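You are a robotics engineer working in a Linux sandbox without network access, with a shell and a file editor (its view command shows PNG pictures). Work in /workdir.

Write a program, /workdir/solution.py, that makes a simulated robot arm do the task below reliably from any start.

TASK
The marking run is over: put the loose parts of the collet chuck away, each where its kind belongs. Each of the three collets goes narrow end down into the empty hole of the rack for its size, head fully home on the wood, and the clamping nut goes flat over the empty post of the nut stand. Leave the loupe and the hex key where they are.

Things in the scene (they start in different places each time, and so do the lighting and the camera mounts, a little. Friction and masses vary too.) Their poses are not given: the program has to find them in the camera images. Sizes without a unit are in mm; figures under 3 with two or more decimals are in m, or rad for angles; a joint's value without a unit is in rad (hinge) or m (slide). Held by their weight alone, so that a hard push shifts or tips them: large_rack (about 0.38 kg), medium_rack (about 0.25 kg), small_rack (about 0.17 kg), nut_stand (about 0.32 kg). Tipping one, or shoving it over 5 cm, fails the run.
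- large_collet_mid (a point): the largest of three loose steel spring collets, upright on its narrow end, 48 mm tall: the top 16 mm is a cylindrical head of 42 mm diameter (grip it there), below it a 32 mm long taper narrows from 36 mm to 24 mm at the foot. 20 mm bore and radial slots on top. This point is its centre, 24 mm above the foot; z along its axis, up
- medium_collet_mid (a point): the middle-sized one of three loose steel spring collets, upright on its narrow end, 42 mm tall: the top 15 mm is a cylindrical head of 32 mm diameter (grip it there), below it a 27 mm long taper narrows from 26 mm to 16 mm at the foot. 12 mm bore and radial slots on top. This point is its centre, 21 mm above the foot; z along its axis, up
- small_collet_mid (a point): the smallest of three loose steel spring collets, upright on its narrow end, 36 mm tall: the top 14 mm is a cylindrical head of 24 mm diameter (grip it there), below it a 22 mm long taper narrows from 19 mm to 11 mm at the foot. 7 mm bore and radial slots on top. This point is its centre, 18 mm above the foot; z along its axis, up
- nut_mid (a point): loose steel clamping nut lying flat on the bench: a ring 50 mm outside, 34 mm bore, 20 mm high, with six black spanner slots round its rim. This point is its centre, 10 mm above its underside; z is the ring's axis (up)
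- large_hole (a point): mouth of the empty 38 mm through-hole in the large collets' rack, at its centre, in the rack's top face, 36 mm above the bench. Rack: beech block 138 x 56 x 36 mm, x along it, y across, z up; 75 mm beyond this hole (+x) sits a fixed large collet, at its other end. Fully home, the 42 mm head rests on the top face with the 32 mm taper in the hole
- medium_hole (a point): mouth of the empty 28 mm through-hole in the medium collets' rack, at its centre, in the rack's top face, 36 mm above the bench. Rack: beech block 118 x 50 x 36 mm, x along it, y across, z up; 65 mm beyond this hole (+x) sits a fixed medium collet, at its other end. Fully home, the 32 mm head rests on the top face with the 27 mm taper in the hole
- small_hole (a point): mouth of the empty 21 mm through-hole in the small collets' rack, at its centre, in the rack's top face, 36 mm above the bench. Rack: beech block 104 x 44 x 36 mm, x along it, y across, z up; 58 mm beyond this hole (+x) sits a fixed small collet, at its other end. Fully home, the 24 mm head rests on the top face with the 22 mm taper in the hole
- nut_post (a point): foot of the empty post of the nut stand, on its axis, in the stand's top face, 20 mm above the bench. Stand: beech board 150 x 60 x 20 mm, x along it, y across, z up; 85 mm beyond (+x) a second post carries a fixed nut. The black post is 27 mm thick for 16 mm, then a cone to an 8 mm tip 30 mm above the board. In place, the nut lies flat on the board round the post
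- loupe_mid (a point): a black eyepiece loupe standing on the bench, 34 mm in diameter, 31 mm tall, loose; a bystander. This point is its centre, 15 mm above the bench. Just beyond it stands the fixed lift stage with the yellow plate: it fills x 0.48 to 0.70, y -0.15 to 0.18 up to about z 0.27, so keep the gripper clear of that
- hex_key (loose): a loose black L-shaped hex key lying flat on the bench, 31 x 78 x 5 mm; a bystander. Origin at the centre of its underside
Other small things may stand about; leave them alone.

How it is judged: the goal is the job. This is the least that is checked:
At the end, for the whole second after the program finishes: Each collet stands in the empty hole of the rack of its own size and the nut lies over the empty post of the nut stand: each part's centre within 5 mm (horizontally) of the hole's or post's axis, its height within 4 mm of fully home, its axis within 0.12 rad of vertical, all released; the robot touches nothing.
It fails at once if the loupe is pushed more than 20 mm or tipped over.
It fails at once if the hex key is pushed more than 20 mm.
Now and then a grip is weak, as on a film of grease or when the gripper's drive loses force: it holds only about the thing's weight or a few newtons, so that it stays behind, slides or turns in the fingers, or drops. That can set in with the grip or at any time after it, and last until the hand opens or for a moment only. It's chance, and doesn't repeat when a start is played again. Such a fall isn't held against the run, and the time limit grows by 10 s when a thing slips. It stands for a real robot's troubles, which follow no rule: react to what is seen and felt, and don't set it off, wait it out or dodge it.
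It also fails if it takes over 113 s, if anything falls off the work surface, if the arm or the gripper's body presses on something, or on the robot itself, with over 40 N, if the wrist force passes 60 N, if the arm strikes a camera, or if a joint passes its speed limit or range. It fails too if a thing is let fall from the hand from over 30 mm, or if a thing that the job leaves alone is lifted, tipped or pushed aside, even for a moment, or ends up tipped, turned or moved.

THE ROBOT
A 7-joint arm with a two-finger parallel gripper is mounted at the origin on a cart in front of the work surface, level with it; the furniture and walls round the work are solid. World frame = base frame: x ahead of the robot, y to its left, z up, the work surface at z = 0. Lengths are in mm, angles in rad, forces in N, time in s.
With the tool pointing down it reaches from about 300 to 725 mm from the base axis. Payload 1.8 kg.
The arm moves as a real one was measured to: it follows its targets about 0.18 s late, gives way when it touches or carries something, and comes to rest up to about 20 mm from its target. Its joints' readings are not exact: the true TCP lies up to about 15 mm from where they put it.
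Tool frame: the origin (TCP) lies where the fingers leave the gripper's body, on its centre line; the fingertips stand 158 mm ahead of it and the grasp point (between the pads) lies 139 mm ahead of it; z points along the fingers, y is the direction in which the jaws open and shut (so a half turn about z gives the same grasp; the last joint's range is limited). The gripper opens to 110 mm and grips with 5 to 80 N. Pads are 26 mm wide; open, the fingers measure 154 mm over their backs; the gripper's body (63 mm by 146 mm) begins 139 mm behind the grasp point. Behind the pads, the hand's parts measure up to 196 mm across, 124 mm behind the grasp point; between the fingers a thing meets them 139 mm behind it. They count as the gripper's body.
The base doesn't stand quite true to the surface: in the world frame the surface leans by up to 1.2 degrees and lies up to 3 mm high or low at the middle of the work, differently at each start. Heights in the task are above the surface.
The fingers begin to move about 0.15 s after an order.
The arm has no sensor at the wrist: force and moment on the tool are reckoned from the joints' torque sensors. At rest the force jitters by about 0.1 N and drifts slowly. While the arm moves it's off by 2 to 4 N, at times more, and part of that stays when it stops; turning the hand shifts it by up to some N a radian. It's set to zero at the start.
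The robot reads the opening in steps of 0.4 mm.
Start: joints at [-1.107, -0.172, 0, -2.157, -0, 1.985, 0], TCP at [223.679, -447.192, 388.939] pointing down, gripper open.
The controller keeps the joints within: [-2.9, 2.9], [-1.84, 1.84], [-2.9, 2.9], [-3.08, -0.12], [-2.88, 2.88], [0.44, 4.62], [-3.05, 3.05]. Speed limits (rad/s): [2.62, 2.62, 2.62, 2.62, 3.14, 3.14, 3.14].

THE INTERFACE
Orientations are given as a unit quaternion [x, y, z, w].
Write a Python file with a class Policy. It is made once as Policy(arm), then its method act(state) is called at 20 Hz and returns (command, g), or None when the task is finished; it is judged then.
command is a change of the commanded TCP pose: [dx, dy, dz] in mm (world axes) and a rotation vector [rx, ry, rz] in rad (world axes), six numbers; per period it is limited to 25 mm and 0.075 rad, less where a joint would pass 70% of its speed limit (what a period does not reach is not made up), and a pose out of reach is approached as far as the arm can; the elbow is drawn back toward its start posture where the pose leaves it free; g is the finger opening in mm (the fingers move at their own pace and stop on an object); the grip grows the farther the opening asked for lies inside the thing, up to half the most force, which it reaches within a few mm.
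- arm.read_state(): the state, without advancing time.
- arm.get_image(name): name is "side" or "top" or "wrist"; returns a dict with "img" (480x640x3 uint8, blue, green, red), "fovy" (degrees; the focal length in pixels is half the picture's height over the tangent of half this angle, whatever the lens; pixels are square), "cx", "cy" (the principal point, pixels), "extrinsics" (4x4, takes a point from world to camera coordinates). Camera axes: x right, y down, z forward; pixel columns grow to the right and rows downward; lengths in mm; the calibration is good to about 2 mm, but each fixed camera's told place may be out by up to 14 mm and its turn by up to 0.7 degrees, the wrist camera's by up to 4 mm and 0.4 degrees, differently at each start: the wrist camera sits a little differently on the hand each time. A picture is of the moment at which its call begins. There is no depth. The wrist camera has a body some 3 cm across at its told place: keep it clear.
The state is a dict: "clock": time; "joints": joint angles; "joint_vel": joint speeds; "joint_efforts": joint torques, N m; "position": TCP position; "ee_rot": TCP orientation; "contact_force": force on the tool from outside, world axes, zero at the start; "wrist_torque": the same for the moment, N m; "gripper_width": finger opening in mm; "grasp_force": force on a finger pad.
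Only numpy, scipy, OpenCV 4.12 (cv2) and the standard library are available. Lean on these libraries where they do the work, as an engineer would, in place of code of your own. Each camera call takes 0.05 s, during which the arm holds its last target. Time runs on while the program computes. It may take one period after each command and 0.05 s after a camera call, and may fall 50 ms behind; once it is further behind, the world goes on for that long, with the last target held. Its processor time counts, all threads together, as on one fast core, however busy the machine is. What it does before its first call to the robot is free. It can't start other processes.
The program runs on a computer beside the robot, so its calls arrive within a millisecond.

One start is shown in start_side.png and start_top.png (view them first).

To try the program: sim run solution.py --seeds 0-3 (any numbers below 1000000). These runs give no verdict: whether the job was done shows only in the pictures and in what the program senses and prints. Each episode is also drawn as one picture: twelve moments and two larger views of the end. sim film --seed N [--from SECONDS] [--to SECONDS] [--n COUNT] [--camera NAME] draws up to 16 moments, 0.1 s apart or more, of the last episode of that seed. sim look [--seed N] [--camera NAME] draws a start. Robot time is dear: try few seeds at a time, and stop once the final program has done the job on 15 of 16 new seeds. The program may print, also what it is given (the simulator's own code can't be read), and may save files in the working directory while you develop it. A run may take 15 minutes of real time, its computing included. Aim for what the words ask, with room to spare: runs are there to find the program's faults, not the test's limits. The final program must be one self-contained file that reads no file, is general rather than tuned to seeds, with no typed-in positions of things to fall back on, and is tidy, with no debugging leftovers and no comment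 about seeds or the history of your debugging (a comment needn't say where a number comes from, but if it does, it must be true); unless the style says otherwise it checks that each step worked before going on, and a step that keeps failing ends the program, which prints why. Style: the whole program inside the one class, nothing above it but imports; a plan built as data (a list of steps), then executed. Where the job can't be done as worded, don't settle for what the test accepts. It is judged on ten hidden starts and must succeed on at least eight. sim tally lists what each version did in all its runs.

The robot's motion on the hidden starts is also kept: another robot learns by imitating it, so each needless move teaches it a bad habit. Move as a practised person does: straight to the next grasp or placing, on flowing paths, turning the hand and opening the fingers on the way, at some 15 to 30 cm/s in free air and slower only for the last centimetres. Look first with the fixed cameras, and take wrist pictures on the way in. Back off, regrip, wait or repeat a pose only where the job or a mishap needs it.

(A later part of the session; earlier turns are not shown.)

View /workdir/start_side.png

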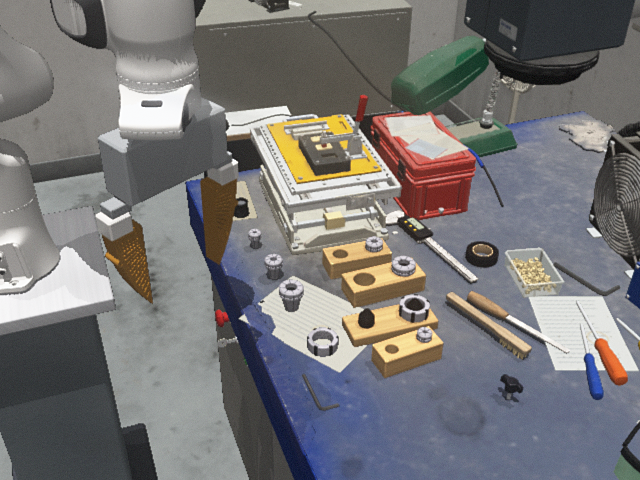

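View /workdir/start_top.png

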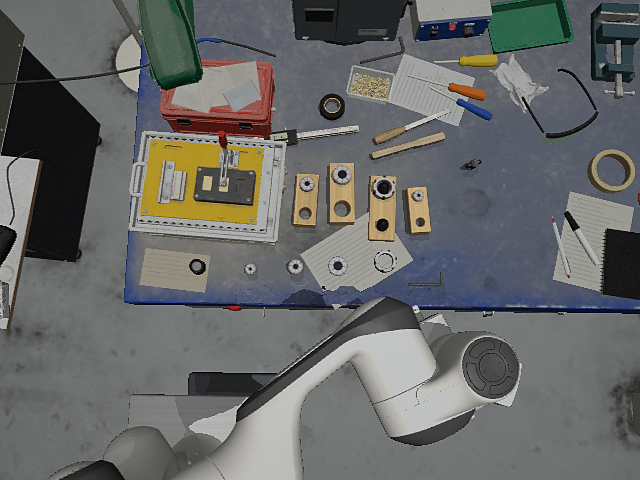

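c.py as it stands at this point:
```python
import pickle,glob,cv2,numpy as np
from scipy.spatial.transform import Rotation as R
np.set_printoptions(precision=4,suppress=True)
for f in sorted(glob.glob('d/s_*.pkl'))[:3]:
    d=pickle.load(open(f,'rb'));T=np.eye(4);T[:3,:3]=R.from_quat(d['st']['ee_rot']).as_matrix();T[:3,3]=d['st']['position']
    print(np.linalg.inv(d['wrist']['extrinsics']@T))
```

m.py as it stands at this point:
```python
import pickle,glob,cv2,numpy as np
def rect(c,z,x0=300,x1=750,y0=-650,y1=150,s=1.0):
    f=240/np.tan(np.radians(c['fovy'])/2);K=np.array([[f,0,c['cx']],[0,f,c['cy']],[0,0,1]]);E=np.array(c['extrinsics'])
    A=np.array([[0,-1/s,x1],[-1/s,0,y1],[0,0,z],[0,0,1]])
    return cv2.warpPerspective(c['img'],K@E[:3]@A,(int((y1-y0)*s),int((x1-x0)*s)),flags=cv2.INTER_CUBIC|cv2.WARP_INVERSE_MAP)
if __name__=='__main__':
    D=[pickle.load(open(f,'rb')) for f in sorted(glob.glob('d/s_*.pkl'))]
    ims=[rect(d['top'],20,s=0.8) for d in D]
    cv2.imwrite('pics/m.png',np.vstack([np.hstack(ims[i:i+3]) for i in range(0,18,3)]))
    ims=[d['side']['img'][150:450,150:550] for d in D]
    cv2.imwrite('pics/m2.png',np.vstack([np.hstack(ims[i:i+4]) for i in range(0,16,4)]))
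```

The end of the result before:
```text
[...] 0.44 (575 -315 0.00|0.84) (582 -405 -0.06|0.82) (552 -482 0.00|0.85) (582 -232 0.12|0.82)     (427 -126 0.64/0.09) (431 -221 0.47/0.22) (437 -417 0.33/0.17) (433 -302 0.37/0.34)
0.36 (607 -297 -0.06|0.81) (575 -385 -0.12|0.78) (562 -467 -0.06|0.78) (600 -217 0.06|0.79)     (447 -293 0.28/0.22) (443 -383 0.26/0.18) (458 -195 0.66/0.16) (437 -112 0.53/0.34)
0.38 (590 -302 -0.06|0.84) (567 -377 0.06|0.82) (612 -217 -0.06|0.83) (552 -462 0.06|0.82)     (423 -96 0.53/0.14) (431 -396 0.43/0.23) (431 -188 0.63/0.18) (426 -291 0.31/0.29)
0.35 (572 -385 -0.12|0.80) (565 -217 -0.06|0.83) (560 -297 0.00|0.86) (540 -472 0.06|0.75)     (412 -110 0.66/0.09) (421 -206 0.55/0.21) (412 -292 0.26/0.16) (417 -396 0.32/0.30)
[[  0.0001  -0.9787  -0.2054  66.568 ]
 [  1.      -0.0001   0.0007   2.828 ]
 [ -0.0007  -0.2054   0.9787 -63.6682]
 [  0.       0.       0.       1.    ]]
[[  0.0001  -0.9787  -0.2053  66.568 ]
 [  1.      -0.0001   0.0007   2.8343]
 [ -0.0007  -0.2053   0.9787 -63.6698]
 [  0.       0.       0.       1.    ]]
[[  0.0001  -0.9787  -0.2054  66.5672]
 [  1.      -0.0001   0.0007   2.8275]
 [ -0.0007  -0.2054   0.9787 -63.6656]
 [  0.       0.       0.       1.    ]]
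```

```bash
cd /workdir; sed '/^if __name__/,$d' coarse.py > probe.py; cat >> probe.py <<'E'
import pickle,hashlib
class Policy(Coarse):
    def __init__(s,arm):
        s.arm=arm;s.gen=s.run();s.log=[];s.pics=[]
    def act(s,st):
        s.st=st
        return next(s.gen,None)
    def go(s,p,R,T,g,hold=0,pic=True):
        p0,R0=s.p.copy(),s.R;rv=(R*R0.inv()).as_rotvec();n=int(T/.05)
        for i in range(1,n+1+int(hold/.05)):
            u=min(i/n,1);u=u*u*(3-2*u)
            q=p0+(np.array(p)-p0)*u;Q=Rotation.from_rotvec(rv*u)*R0
            c=np.r_[q-s.p,(Q*s.R.inv()).as_rotvec()];s.p,s.R=q,Q
            s.log.append((s.st,q,Q.as_quat()))
            yield c,g
        if pic:
            st=s.arm.read_state();s.pics.append((st,s.arm.get_image('wrist')))
        print(round(s.st['clock'],2),s.p.round(1),(s.st['position']-s.p).round(2),(Rotation.from_quat(s.st['ee_rot'])*s.R.inv()).as_rotvec().round(4),s.st['contact_force'].round(1))
    def run(s):
        top=s.arm.get_image('top');r,p=s.survey(top)
        s.p=s.st['position'].copy();s.R=Rotation.from_quat(s.st['ee_rot'])
        R=Rotation.from_euler('xz',[np.pi,-np.pi/2])
        yield from s.go(s.p,s.R,.05,110,.5)
        a=p['large'][0];b=p['nut'][0];c=r['large'][0]-[37,0];d=r['nut'][0]-[42,0]
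        yield from s.go([*a,330],R,1.3,70,1)
        yield from s.go([*a,280],R,.5,70,.7)
        yield from s.go([*a,240],R,.5,70,1)
        for dd in ([2,0,0],[4,0,0],[2,0,0],[0,0,0],[0,2,0],[0,4,0],[0,2,0],[0,0,0],[0,0,2],[0,0,4]):
            yield from s.go(np.r_[a,240]+dd,R,.05,70,.6)
        yield from s.go([*b,240],R,.7,70,.7)
        yield from s.go([*c,260],R,1,45,.7)
        yield from s.go([*d,250],R,.7,45,.7)
        pickle.dump((s.log,s.pics,r,p),open('/workdir/d/p_%s.pkl'%hashlib.md5(top['extrinsics'].tobytes()).hexdigest()[:6],'wb'))
E
time sim run probe.py --seeds 0; cat > c.py <<'E'
import pickle,glob,cv2,numpy as np
log,pics,r,p=pickle.load(open('d/p_36ffc8.pkl','rb'))
ims=[pics[i][1]['img'] for i in (1,2,3,-3,-2,-1)]
cv2.imwrite('pics/m.png',np.vstack([np.hstack(ims[:3]),np.hstack(ims[3:])]))
ims=[cv2.resize(i[150:380,190:460],None,fx=3,fy=3,interpolation=cv2.INTER_CUBIC) for i in ims[2:]]
cv2.imwrite('pics/m2.png',np.vstack([np.hstack(ims[:2]),np.hstack(ims[2:])]))
np.set_printoptions(precision=1,suppress=True)
for st,q,Q in log[8:85:2]: print('%.2f'%st['clock'],q,st['position'],st['position']-q,st['contact_force'],'%.1f'%st['gripper_width'])
E
python3 c.py; python3 -c "import matplotlib"
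```

View /workdir/pics/m.png

View /workdir/pics/m2.png

```text
seed 0: ran (18.19 s, 0.24 s of it while the program computed)
  peaks (forces smoothed over 0.04 s; joint_speed as a share of its limit): {'wrist_N': 1.9, 'joint_speed': 0.38}
  printed:
    0.84 [ 224.  -447.9  383.9] [-0. -0.  0.] [-0. -0. -0.] [-0.  -0.3 -0. ]
    3.19 [ 458.8 -290.   330. ] [-3.9   3.68 -1.76] [0.0091 0.0064 0.0137] [ 4.  -1.  -1.8]
    4.39 [ 458.8 -290.   280. ] [ 0.35  0.83 -3.55] [0.0145 0.0119 0.0152] [ 1.8  0.3 -0.5]
    5.94 [ 458.8 -290.   240. ] [-0.39  0.99 -2.37] [0.0116 0.0121 0.0143] [ 2.  -1.8 -0.3]
    6.59 [ 460.8 -290.   240. ] [-1.77  1.71 -2.38] [0.0097 0.0125 0.0157] [ 2.5 -1.3 -0.5]
    7.24 [ 462.8 -290.   240. ] [-3.16  2.42 -2.37] [0.0081 0.0127 0.0162] [ 2.2 -0.3 -1.1]
    7.89 [ 460.8 -290.   240. ] [-1.82  1.38 -2.41] [0.007  0.0135 0.0142] [ 3.8  0.2 -1.4]
    8.54 [ 458.8 -290.   240. ] [-0.39  0.49 -2.44] [0.0061 0.0141 0.0124] [ 3.2 -0.3 -0.5]
    9.19 [ 458.8 -288.   240. ] [ 0.5  -0.09 -2.45] [0.0056 0.0145 0.0156] [ 2.4 -1.2 -0.2]
    9.84 [ 458.8 -286.   240. ] [ 1.35 -0.74 -2.46] [0.0052 0.0148 0.0174] [ 2.2 -2.3 -0.2]
    10.49 [ 458.8 -288.   240. ] [ 0.36 -0.31 -2.47] [0.0046 0.0151 0.0141] [ 2.9 -1.5 -0.1]
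    11.14 [ 458.8 -290.   240. ] [-0.48  0.36 -2.47] [0.0042 0.0154 0.0113] [ 2.3 -0.8  0.1]
    11.79 [ 458.8 -290.   242. ] [-0.43  0.44 -4.48] [0.0039 0.0156 0.0116] [ 2.1 -0.8 -0.3]
    12.44 [ 458.8 -290.   244. ] [-0.37  0.42 -6.13] [0.0034 0.0152 0.0116] [ 2.  -0.5 -0.5]
    13.79 [ 450.  -202.5  240. ] [ 3.84 -0.33 -2.35] [0.0026 0.0224 0.0149] [ 1.5 -1.  -1.1]
    15.49 [ 575.5 -300.   260. ] [ 0.31  3.73 -3.38] [-0.011  -0.0129 -0.0148] [ 0.9 -1.9 -0.4]
    16.84 [ 538. -385.  250.] [-2.85  0.79 -2.11] [-0.0249 -0.0023 -0.0068] [ 1.9 -0.3 -2. ]
seed 0 drawn, picture: /workdir/pics/film_19_0.png
1 run
0.69 [ 224.  -447.9  383.9] [ 224.  -447.9  383.9] [-0. -0. -0.] [-0.1 -0.3 -0. ] 110.0
0.79 [ 224.  -447.9  383.9] [ 224.  -447.9  383.9] [ 0. -0.  0.] [-0.  -0.3 -0. ] 110.0
0.94 [ 228.  -445.2  383. ] [ 224.  -447.9  383.9] [-3.9 -2.7  0.9] [-0.  -0.3 -0.1] 110.0
1.04 [ 239.  -437.8  380.5] [ 224.1 -447.9  383.9] [-14.9 -10.    3.4] [-0.2 -0.4  0. ] 110.0
1.14 [ 255.8 -426.5  376.6] [ 225.5 -447.1  383.9] [-30.2 -20.6   7.3] [-1.  -0.8 -0.6] 84.3
1.24 [ 277.  -412.2  371.8] [ 232.2 -443.1  383. ] [-44.8 -30.9  11.3] [-2.  -1.3 -0.2] 71.8
1.34 [ 301.5 -395.8  366.1] [ 246.5 -433.9  380.5] [-55.  -38.1  14.3] [-2.3 -1.7  0.3] 70.3
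1.44 [ 327.9 -378.   360.1] [ 268.  -420.   376.4] [-59.8 -42.   16.3] [ 0.1 -0.6  0.5] 69.9
1.54 [ 354.9 -359.9  353.9] [ 294.  -402.5  371.2] [-60.9 -42.7  17.3] [-1.2 -1.2 -0.9] 69.9
1.64 [ 381.3 -342.1  347.8] [ 321.5 -383.   365.3] [-59.8 -40.9  17.5] [ 2.5 -0.4 -0.3] 69.9
1.74 [ 405.8 -325.6  342.2] [ 348.7 -363.   359. ] [-57.  -37.4  16.9] [ 3.5  0.1 -1.5] 69.9
1.84 [ 427.  -311.3  337.3] [ 374.1 -343.   351.9] [-52.9 -31.6  14.6] [ 0.5 -0.2 -0.9] 69.9
1.94 [ 443.8 -300.1  333.4] [ 396.8 -323.7  344.2] [-47.  -23.6  10.8] [ 2.2  0.7 -1. ] 69.9
2.04 [ 454.8 -292.7  330.9] [ 417.  -306.8  338. ] [-37.8 -14.2   7.1] [ 2.5  0.8 -2.2] 69.9
2.14 [ 458.8 -290.   330. ] [ 434.1 -293.8  333.6] [-24.6  -3.8   3.6] [ 2.9  0.7 -2.9] 69.9
2.24 [ 458.8 -290.   330. ] [ 446.7 -285.6  330.5] [-12.1   4.4   0.5] [ 2.   0.3 -1. ] 69.9
2.34 [ 458.8 -290.   330. ] [ 453.6 -282.3  328.5] [-5.2  7.7 -1.5] [ 3.  -0.2 -2. ] 69.9
2.44 [ 458.8 -290.   330. ] [ 455.7 -282.7  327.6] [-3.   7.3 -2.4] [ 2.1 -0.5 -1.9] 69.9
2.54 [ 458.8 -290.   330. ] [ 455.3 -284.8  327.6] [-3.4  5.2 -2.4] [ 2.2 -1.1 -1.7] 69.9
2.64 [ 458.8 -290.   330. ] [ 454.5 -286.5  328. ] [-4.2  3.5 -2. ] [ 3.7 -1.1 -1.3] 69.9
2.74 [ 458.8 -290.   330. ] [ 454.3 -287.1  328.2] [-4.4  2.9 -1.8] [ 3.  -1.1 -1.8] 69.9
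2.84 [ 458.8 -290.   330. ] [ 454.5 -286.9  328.2] [-4.3  3.1 -1.8] [ 3.  -1.3 -1.7] 69.9
2.94 [ 458.8 -290.   330. ] [ 454.7 -286.6  328.2] [-4.1  3.4 -1.8] [ 3.6 -1.  -1.4] 69.9
3.04 [ 458.8 -290.   330. ] [ 454.8 -286.3  328.2] [-3.9  3.7 -1.8] [ 3.6 -0.7 -1.6] 69.9
3.14 [ 458.8 -290.   330. ] [ 454.9 -286.3  328.2] [-3.9  3.7 -1.8] [ 3.9 -0.9 -1.8] 69.9
3.29 [ 458.8 -290.   324.8] [ 454.8 -286.4  328.2] [-3.9  3.6  3.4] [ 3.9 -0.9 -1.5] 69.9
3.39 [ 458.8 -290.   312.4] [ 454.8 -286.4  328.2] [-4.   3.6 15.8] [ 3.8 -1.  -1.2] 69.9
3.49 [ 458.8 -290.   297.6] [ 455.2 -286.8  326.9] [-3.5  3.2 29.3] [1.8 0.2 0.1] 69.9
3.59 [ 458.8 -290.   285.2] [ 456.9 -287.9  321.2] [-1.9  2.1 36. ] [2.5 0.3 0. ] 69.9
3.69 [ 458.8 -290.   280. ] [ 458.1 -288.7  309.2] [-0.7  1.3 29.2] [ 1.8 -0.5 -0.5] 69.9
3.79 [ 458.8 -290.   280. ] [ 458.4 -289.   294.3] [-0.4  1.  14.3] [ 2.3 -1.7 -1. ] 69.9
3.89 [ 458.8 -290.   280. ] [ 458.4 -289.   282.4] [-0.3  1.   2.4] [ 2.5 -1.1 -1.5] 69.9
3.99 [ 458.8 -290.   280. ] [ 458.7 -289.2  277. ] [-0.   0.8 -3. ] [ 1.2 -0.2 -0.6] 69.9
4.09 [ 458.8 -290.   280. ] [ 458.8 -289.3  276.5] [ 0.1  0.7 -3.5] [1.4 0.6 0.1] 69.9
4.19 [ 458.8 -290.   280. ] [ 459.  -289.3  276.5] [ 0.3  0.7 -3.5] [ 1.7  0.5 -0.3] 69.9
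4.29 [ 458.8 -290.   280. ] [ 459.1 -289.2  276.5] [ 0.3  0.8 -3.5] [ 2.   0.4 -0.2] 69.9
4.39 [ 458.8 -290.   278.9] [ 459.1 -289.2  276.4] [ 0.4  0.8 -2.4] [ 1.8  0.3 -0.5] 69.9
4.54 [ 458.8 -290.   271.4] [ 459.1 -289.2  276.4] [0.3 0.8 5.1] [ 1.9  0.2 -0.3] 69.9
4.64 [ 458.8 -290.   260. ] [ 459.2 -289.3  276.5] [ 0.5  0.7 16.5] [ 1.5 -0.1 -0.3] 69.9

real	0m39.685s
user	0m0.046s
sys	0m0.004s
Traceback (most recent call last):
  File "<string>", line 1, in <module>
    import matplotlib
ModuleNotFoundError: No module named 'matplotlib'
```

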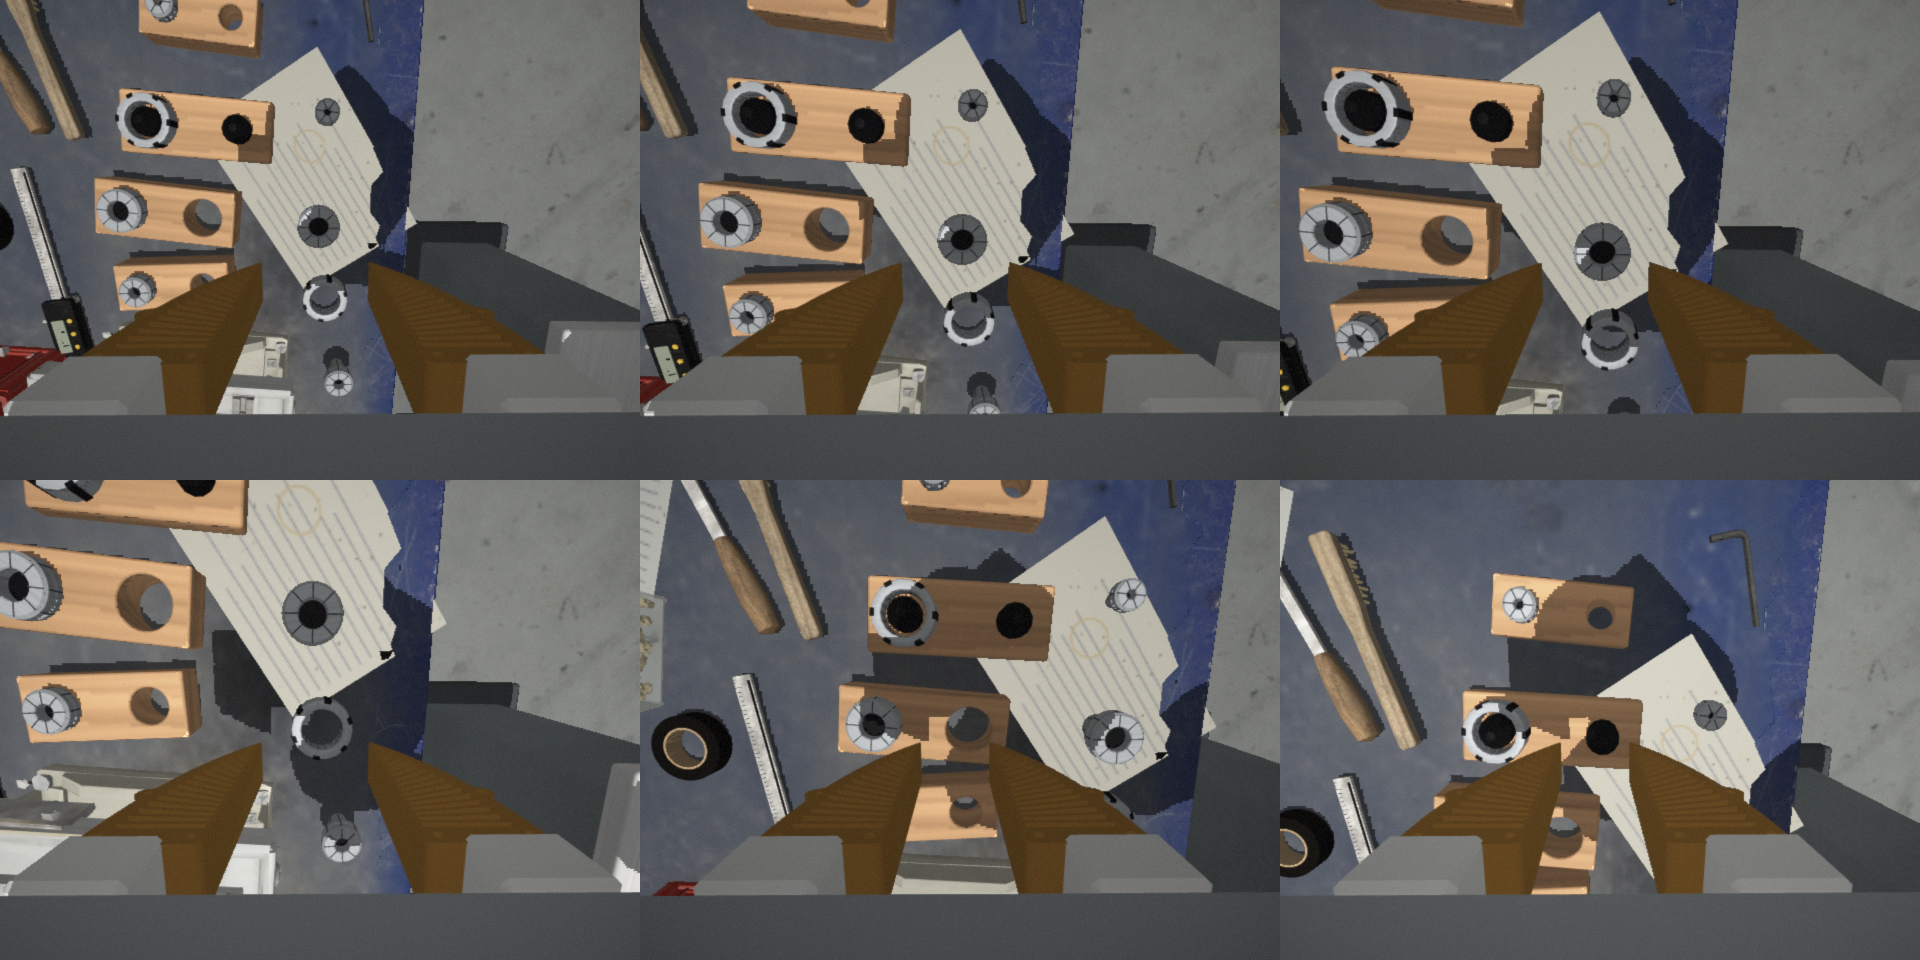

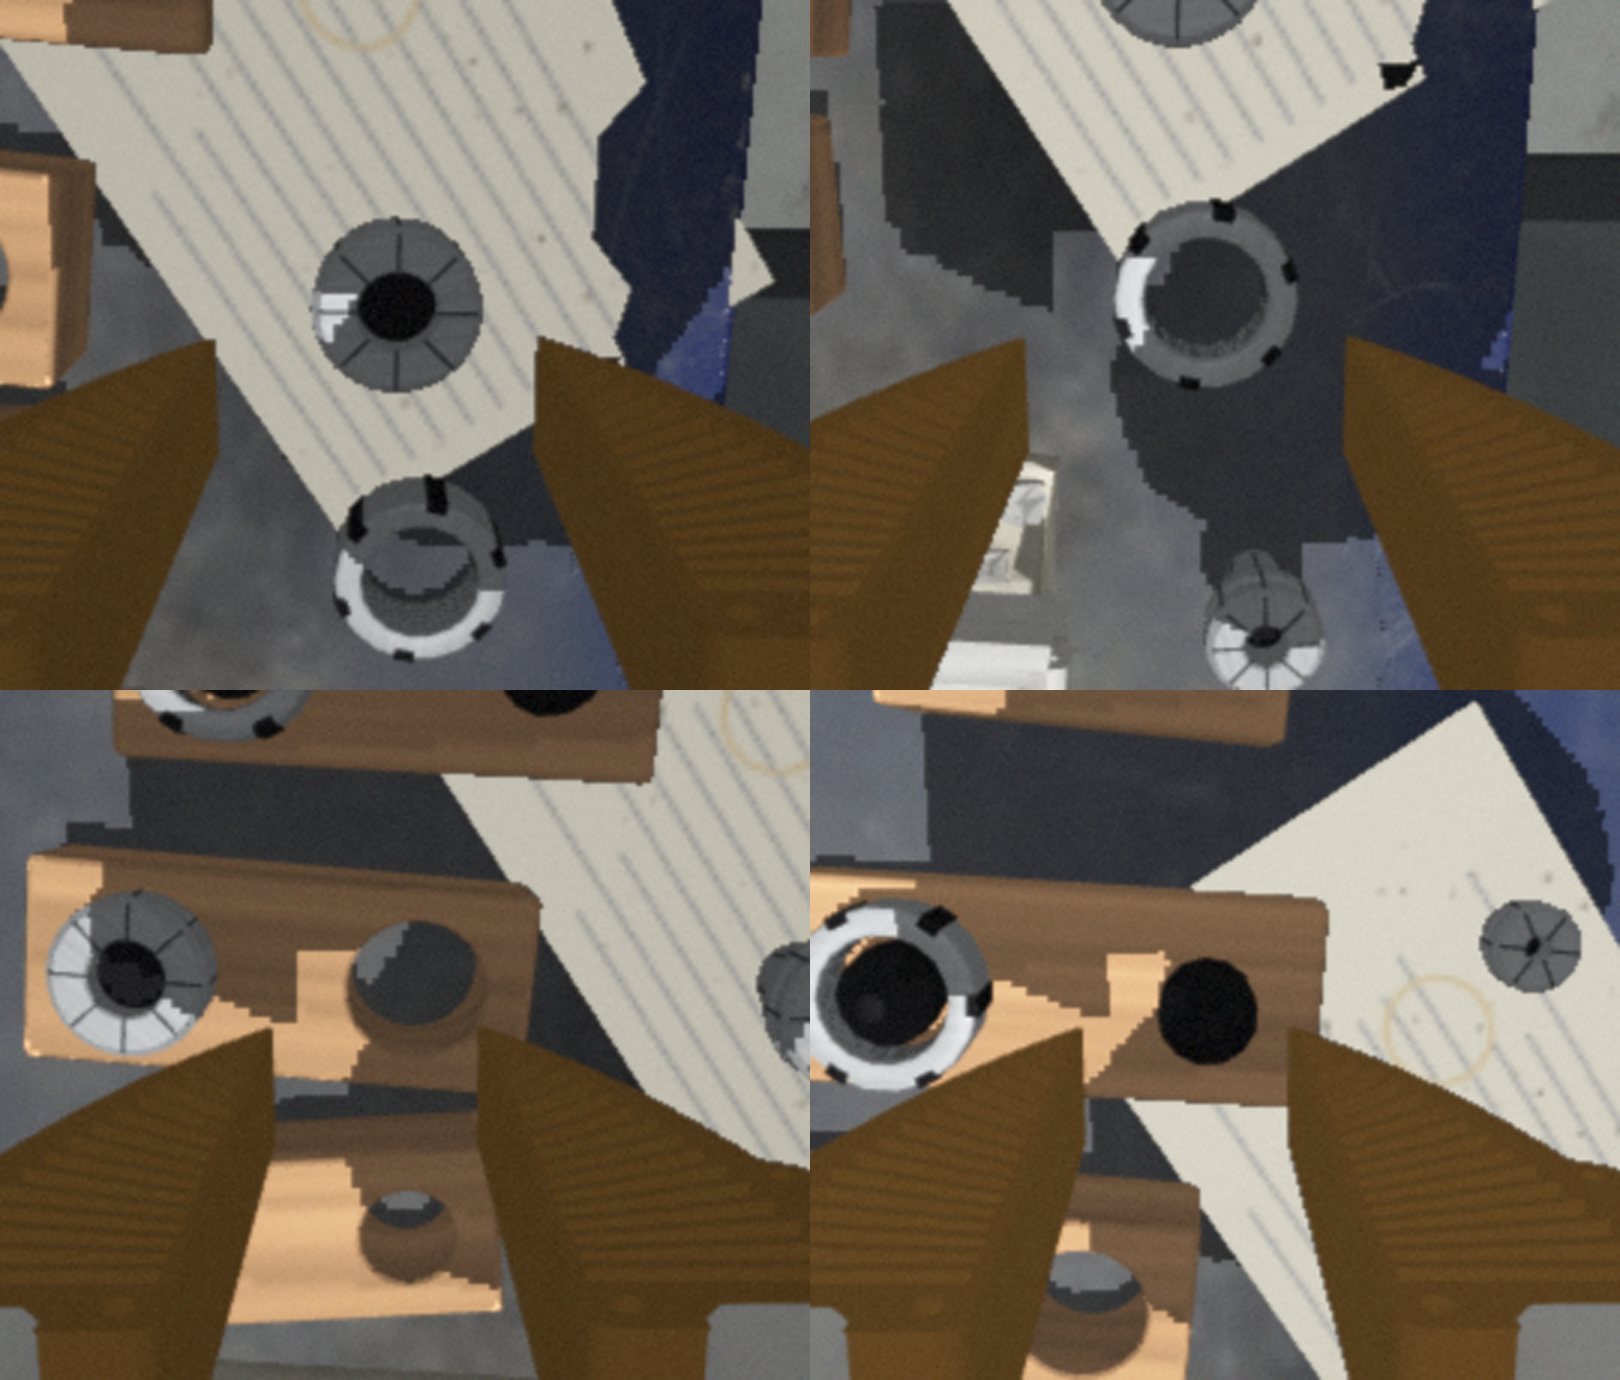

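```bash
cd /workdir; cat > c.py <<'E'
import pickle,glob,cv2,numpy as np
from scipy.spatial.transform import Rotation as R
np.set_printoptions(precision=2,suppress=True,linewidth=150)
out=[]
for f in sorted(glob.glob('d/s_*.pkl')):
    d=pickle.load(open(f,'rb'));T=np.eye(4);T[:3,:3]=R.from_quat(d['st']['ee_rot']).as_matrix();T[:3,3]=d['st']['position']
    c=d['wrist'];M=np.linalg.inv(c['extrinsics']@T);F=240/np.tan(np.radians(c['fovy'])/2)
    im=c['img'].astype(np.float32);s=cv2.GaussianBlur(im[...,0]-.72*im[...,2],(0,0),.5)
    m=cv2.resize(s,None,fx=4,fy=4)<0
    row=[]
    for sg,x0,x1 in((-1,200,260),(1,380,430)):
        mm=m[1000:1340,x0*4:x1*4].astype(np.uint8)
        ct=max(cv2.findContours(mm,0,1)[0],key=len)[:,0];p=(ct+[x0*4,1000]+.5)/4-.5
        ytop=p[:,1].min();xin=p[:,0].max() if sg<0 else p[:,0].min()
        g=cv2.GaussianBlur(im,(0,0),.6)
        def line(q):
            vx,vy,x,y=cv2.fitLine(q.astype(np.float32),cv2.DIST_HUBER,0,.01,.01).ravel();n=np.array([-vy,vx])
            t=np.arange(-3,3.01,.25);u=(q[:,None]+t[None,:,None]*n).astype(np.float32)
            w=np.linalg.norm(np.diff(cv2.remap(g,u,None,cv2.INTER_CUBIC),axis=1),axis=2)**3
            q=q+((w*(t[1:]-.125)).sum(1)/w.sum(1))[:,None]*n
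            vx,vy,x,y=cv2.fitLine(q.astype(np.float32),cv2.DIST_HUBER,0,.01,.01).ravel()
            return np.cross([x,y,1],[x+vx,y+vy,1])
        dx=abs(p[:,0]-xin)
        a=line(p[(dx<3)&(p[:,1]>ytop+4)&(p[:,1]<ytop+33)]);b=line(p[(dx>5)&(dx<22)&(p[:,1]<ytop+14)]);e=line(p[(dx>3)&(dx<20)&(p[:,1]>ytop+40)&(p[:,1]<333)])
        def bp(u):
            u=u/u[2];r=M[:3,:3]@[(u[0]-c['cx'])/F,(u[1]-c['cy'])/F,1];return r
        for l in(b,e):
            r=bp(np.cross(a,l));row+=list((M[:3,3]+r*(158-M[2,3])/r[2])[:2])
        r=bp(np.cross(e,[0,1,-335]));row+=list((M[:3,3]+r*(sg*55-M[1,3])/r[1])[[0,2]])
        r=bp(np.cross(b,[1,0,-(xin+sg*30)]));row+=list((M[:3,3]+r*(row[-6]-M[0,3])/r[0])[1:])
    out.append(row)
out=np.array(out);print(out);print(out.mean(0));print(out.std(0))
log,pics,r,p=pickle.load(open('d/p_36ffc8.pkl','rb'))
a=cv2.resize(pics[-3][1]['img'][50:280,0:220],None,fx=4,fy=4,interpolation=cv2.INTER_CUBIC)
b=cv2.resize(cv2.imread('start_side.png')[245:360,255:445],None,fx=8,fy=8,interpolation=cv2.INTER_CUBIC)[:,:1000]
cv2.imwrite('pics/m.png',np.hstack([a,b]))
E
python3 c.py
```

View /workdir/pics/m.png

```text
[[  9.96 -57.85 -16.3  -57.79 -12.53  96.79 -69.82 138.21  10.36  53.09 -16.44  53.01 -19.49 110.85  65.42 136.24]
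 [  9.21 -54.94 -18.68 -56.91 -15.66 103.13 -68.1  137.41   8.99  55.74 -17.94  55.81 -16.9  105.59  68.17 136.65]
 [ 13.31 -53.31 -13.29 -54.7  -13.91  99.6  -66.59 137.31  13.73  54.99 -12.36  54.92 -12.27  96.21  67.65 136.47]
 [ 15.66 -52.56 -11.12 -53.99 -12.65  97.03 -64.9  134.45  15.09  56.26 -11.56  56.36  -8.99  89.55  68.68 136.7 ]
 [  9.32 -54.55 -17.43 -54.64 -18.6  109.1  -66.39 136.77   9.68  56.33 -17.7   57.09 -13.86  99.43  68.93 137.35]
 [ 12.01 -52.11 -15.47 -53.46 -17.39 106.64 -65.26 137.07  11.62  58.41 -15.25  58.44 -10.54  92.7   70.45 136.4 ]
 [ 11.19 -58.84 -16.01 -60.05  -9.33  90.3  -71.34 137.26  11.23  52.48 -15.37  52.37 -19.47 110.82  65.44 137.01]
 [ 11.09 -55.32 -16.29 -56.93 -13.36  98.47 -68.18 137.16  10.42  55.01 -16.1   54.65 -16.71 105.21  67.15 136.55]
 [ 11.89 -52.63 -15.49 -54.24 -16.89 105.62 -65.49 136.84  12.03  57.71 -14.67  57.75 -10.96  93.54  70.11 136.35]
 [ 13.67 -54.74 -14.22 -57.16 -11.12  93.92 -68.44 139.37  13.22  56.14 -13.27  55.7  -12.58  96.84  68.24 137.3 ]
 [ 10.81 -53.81 -17.16 -55.38 -16.59 105.03 -66.24 136.14  10.85  57.36 -16.09  57.65 -12.09  95.84  69.93 137.95]
 [ 12.37 -56.33 -14.37 -56.47 -12.58  96.89 -68.59 138.21  12.42  55.71 -14.64  55.78 -13.1   97.89  68.   136.36]
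 [ 10.25 -54.46 -16.67 -54.61 -17.41 106.69 -66.6  137.15  10.34  56.48 -16.23  56.47 -13.99  99.7   68.7  136.27]
 [ 11.14 -55.43 -16.52 -56.88 -13.59  98.93 -68.25 138.23  11.34  55.06 -15.34  55.05 -15.21 102.17  67.89 137.26]
 [ 11.31 -55.69 -15.41 -55.79 -14.46 100.71 -68.22 140.01  11.55  55.81 -14.98  55.89 -13.39  98.47  68.5  137.8 ]
 [  9.36 -53.88 -16.6  -54.02 -18.21 108.3  -66.56 138.69   9.25  56.46 -17.49  56.48 -15.69 103.13  68.19 135.81]
 [ 10.35 -56.78 -16.19 -57.39 -13.16  98.06 -68.64 136.59  10.52  52.45 -15.97  52.44 -19.85 111.58  65.09 136.67]
 [  9.16 -53.08 -17.03 -53.16 -19.61 111.15 -65.49 138.59   9.1   57.09 -17.31  57.1  -14.79 101.31  69.   137.44]]
[ 11.23 -54.79 -15.79 -55.75 -14.84 101.46 -67.39 137.53  11.21  55.7  -15.48  55.72 -14.44 100.6   68.09 136.81]
[1.69 1.79 1.67 1.76 2.75 5.58 1.67 1.23 1.6  1.62 1.71 1.7  3.05 6.19 1.49 0.57]
```

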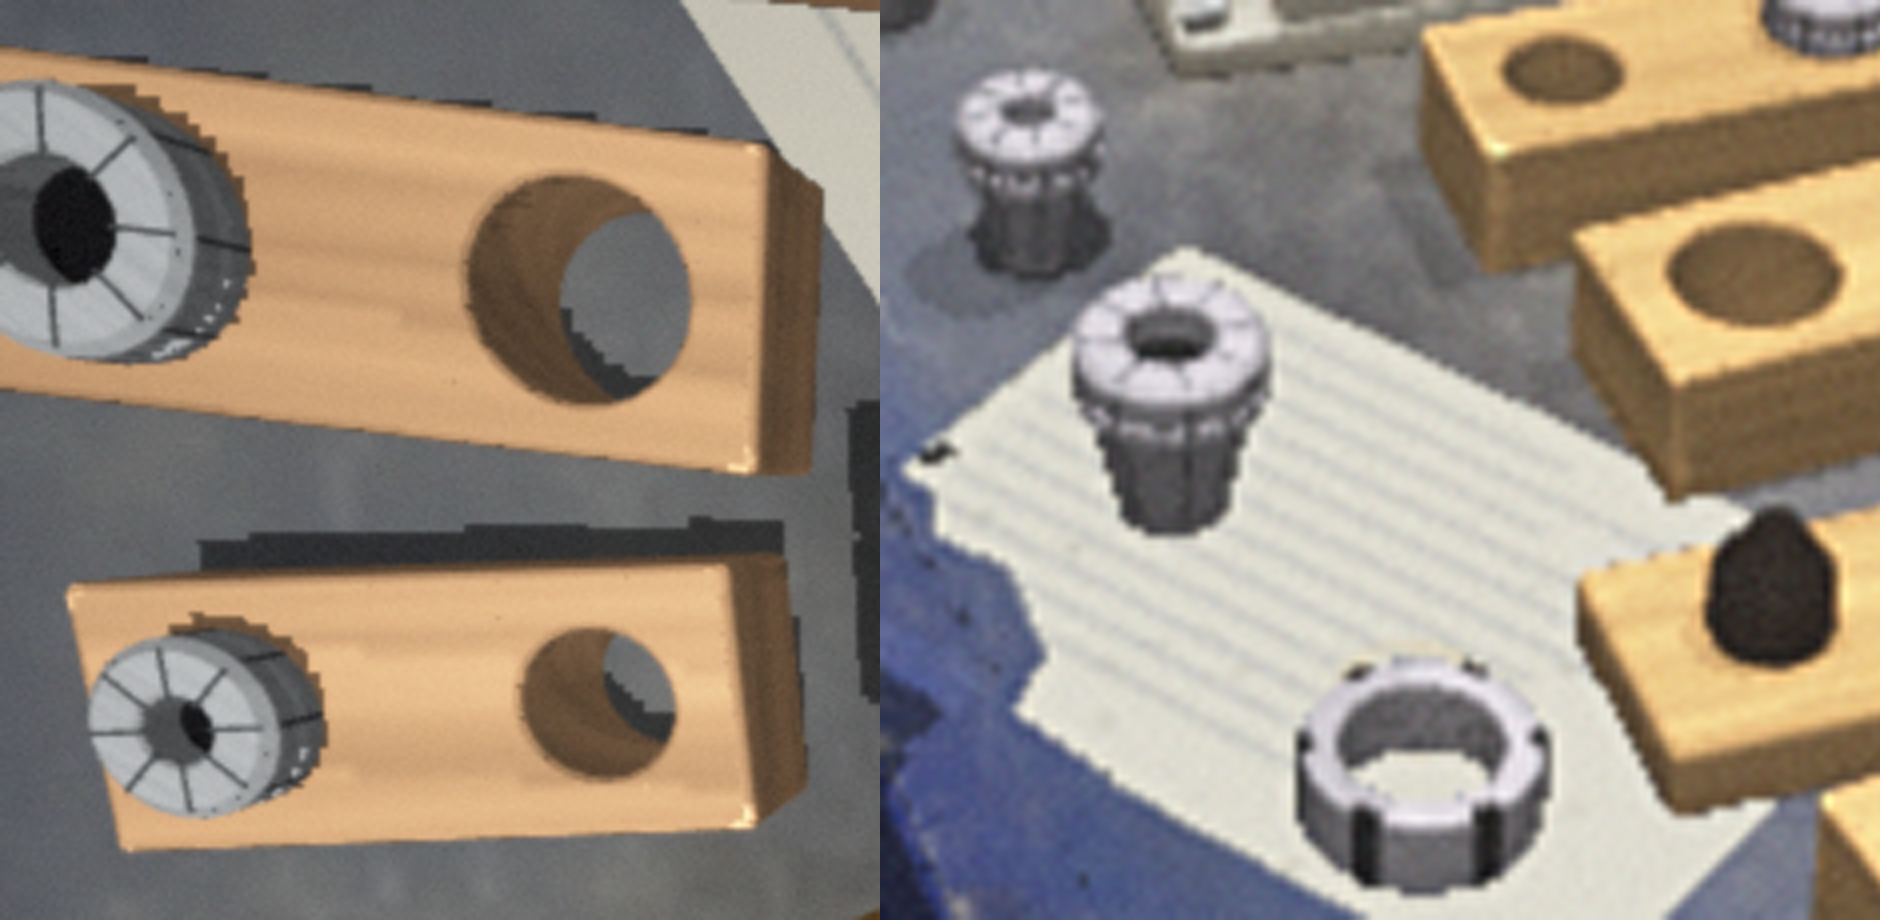

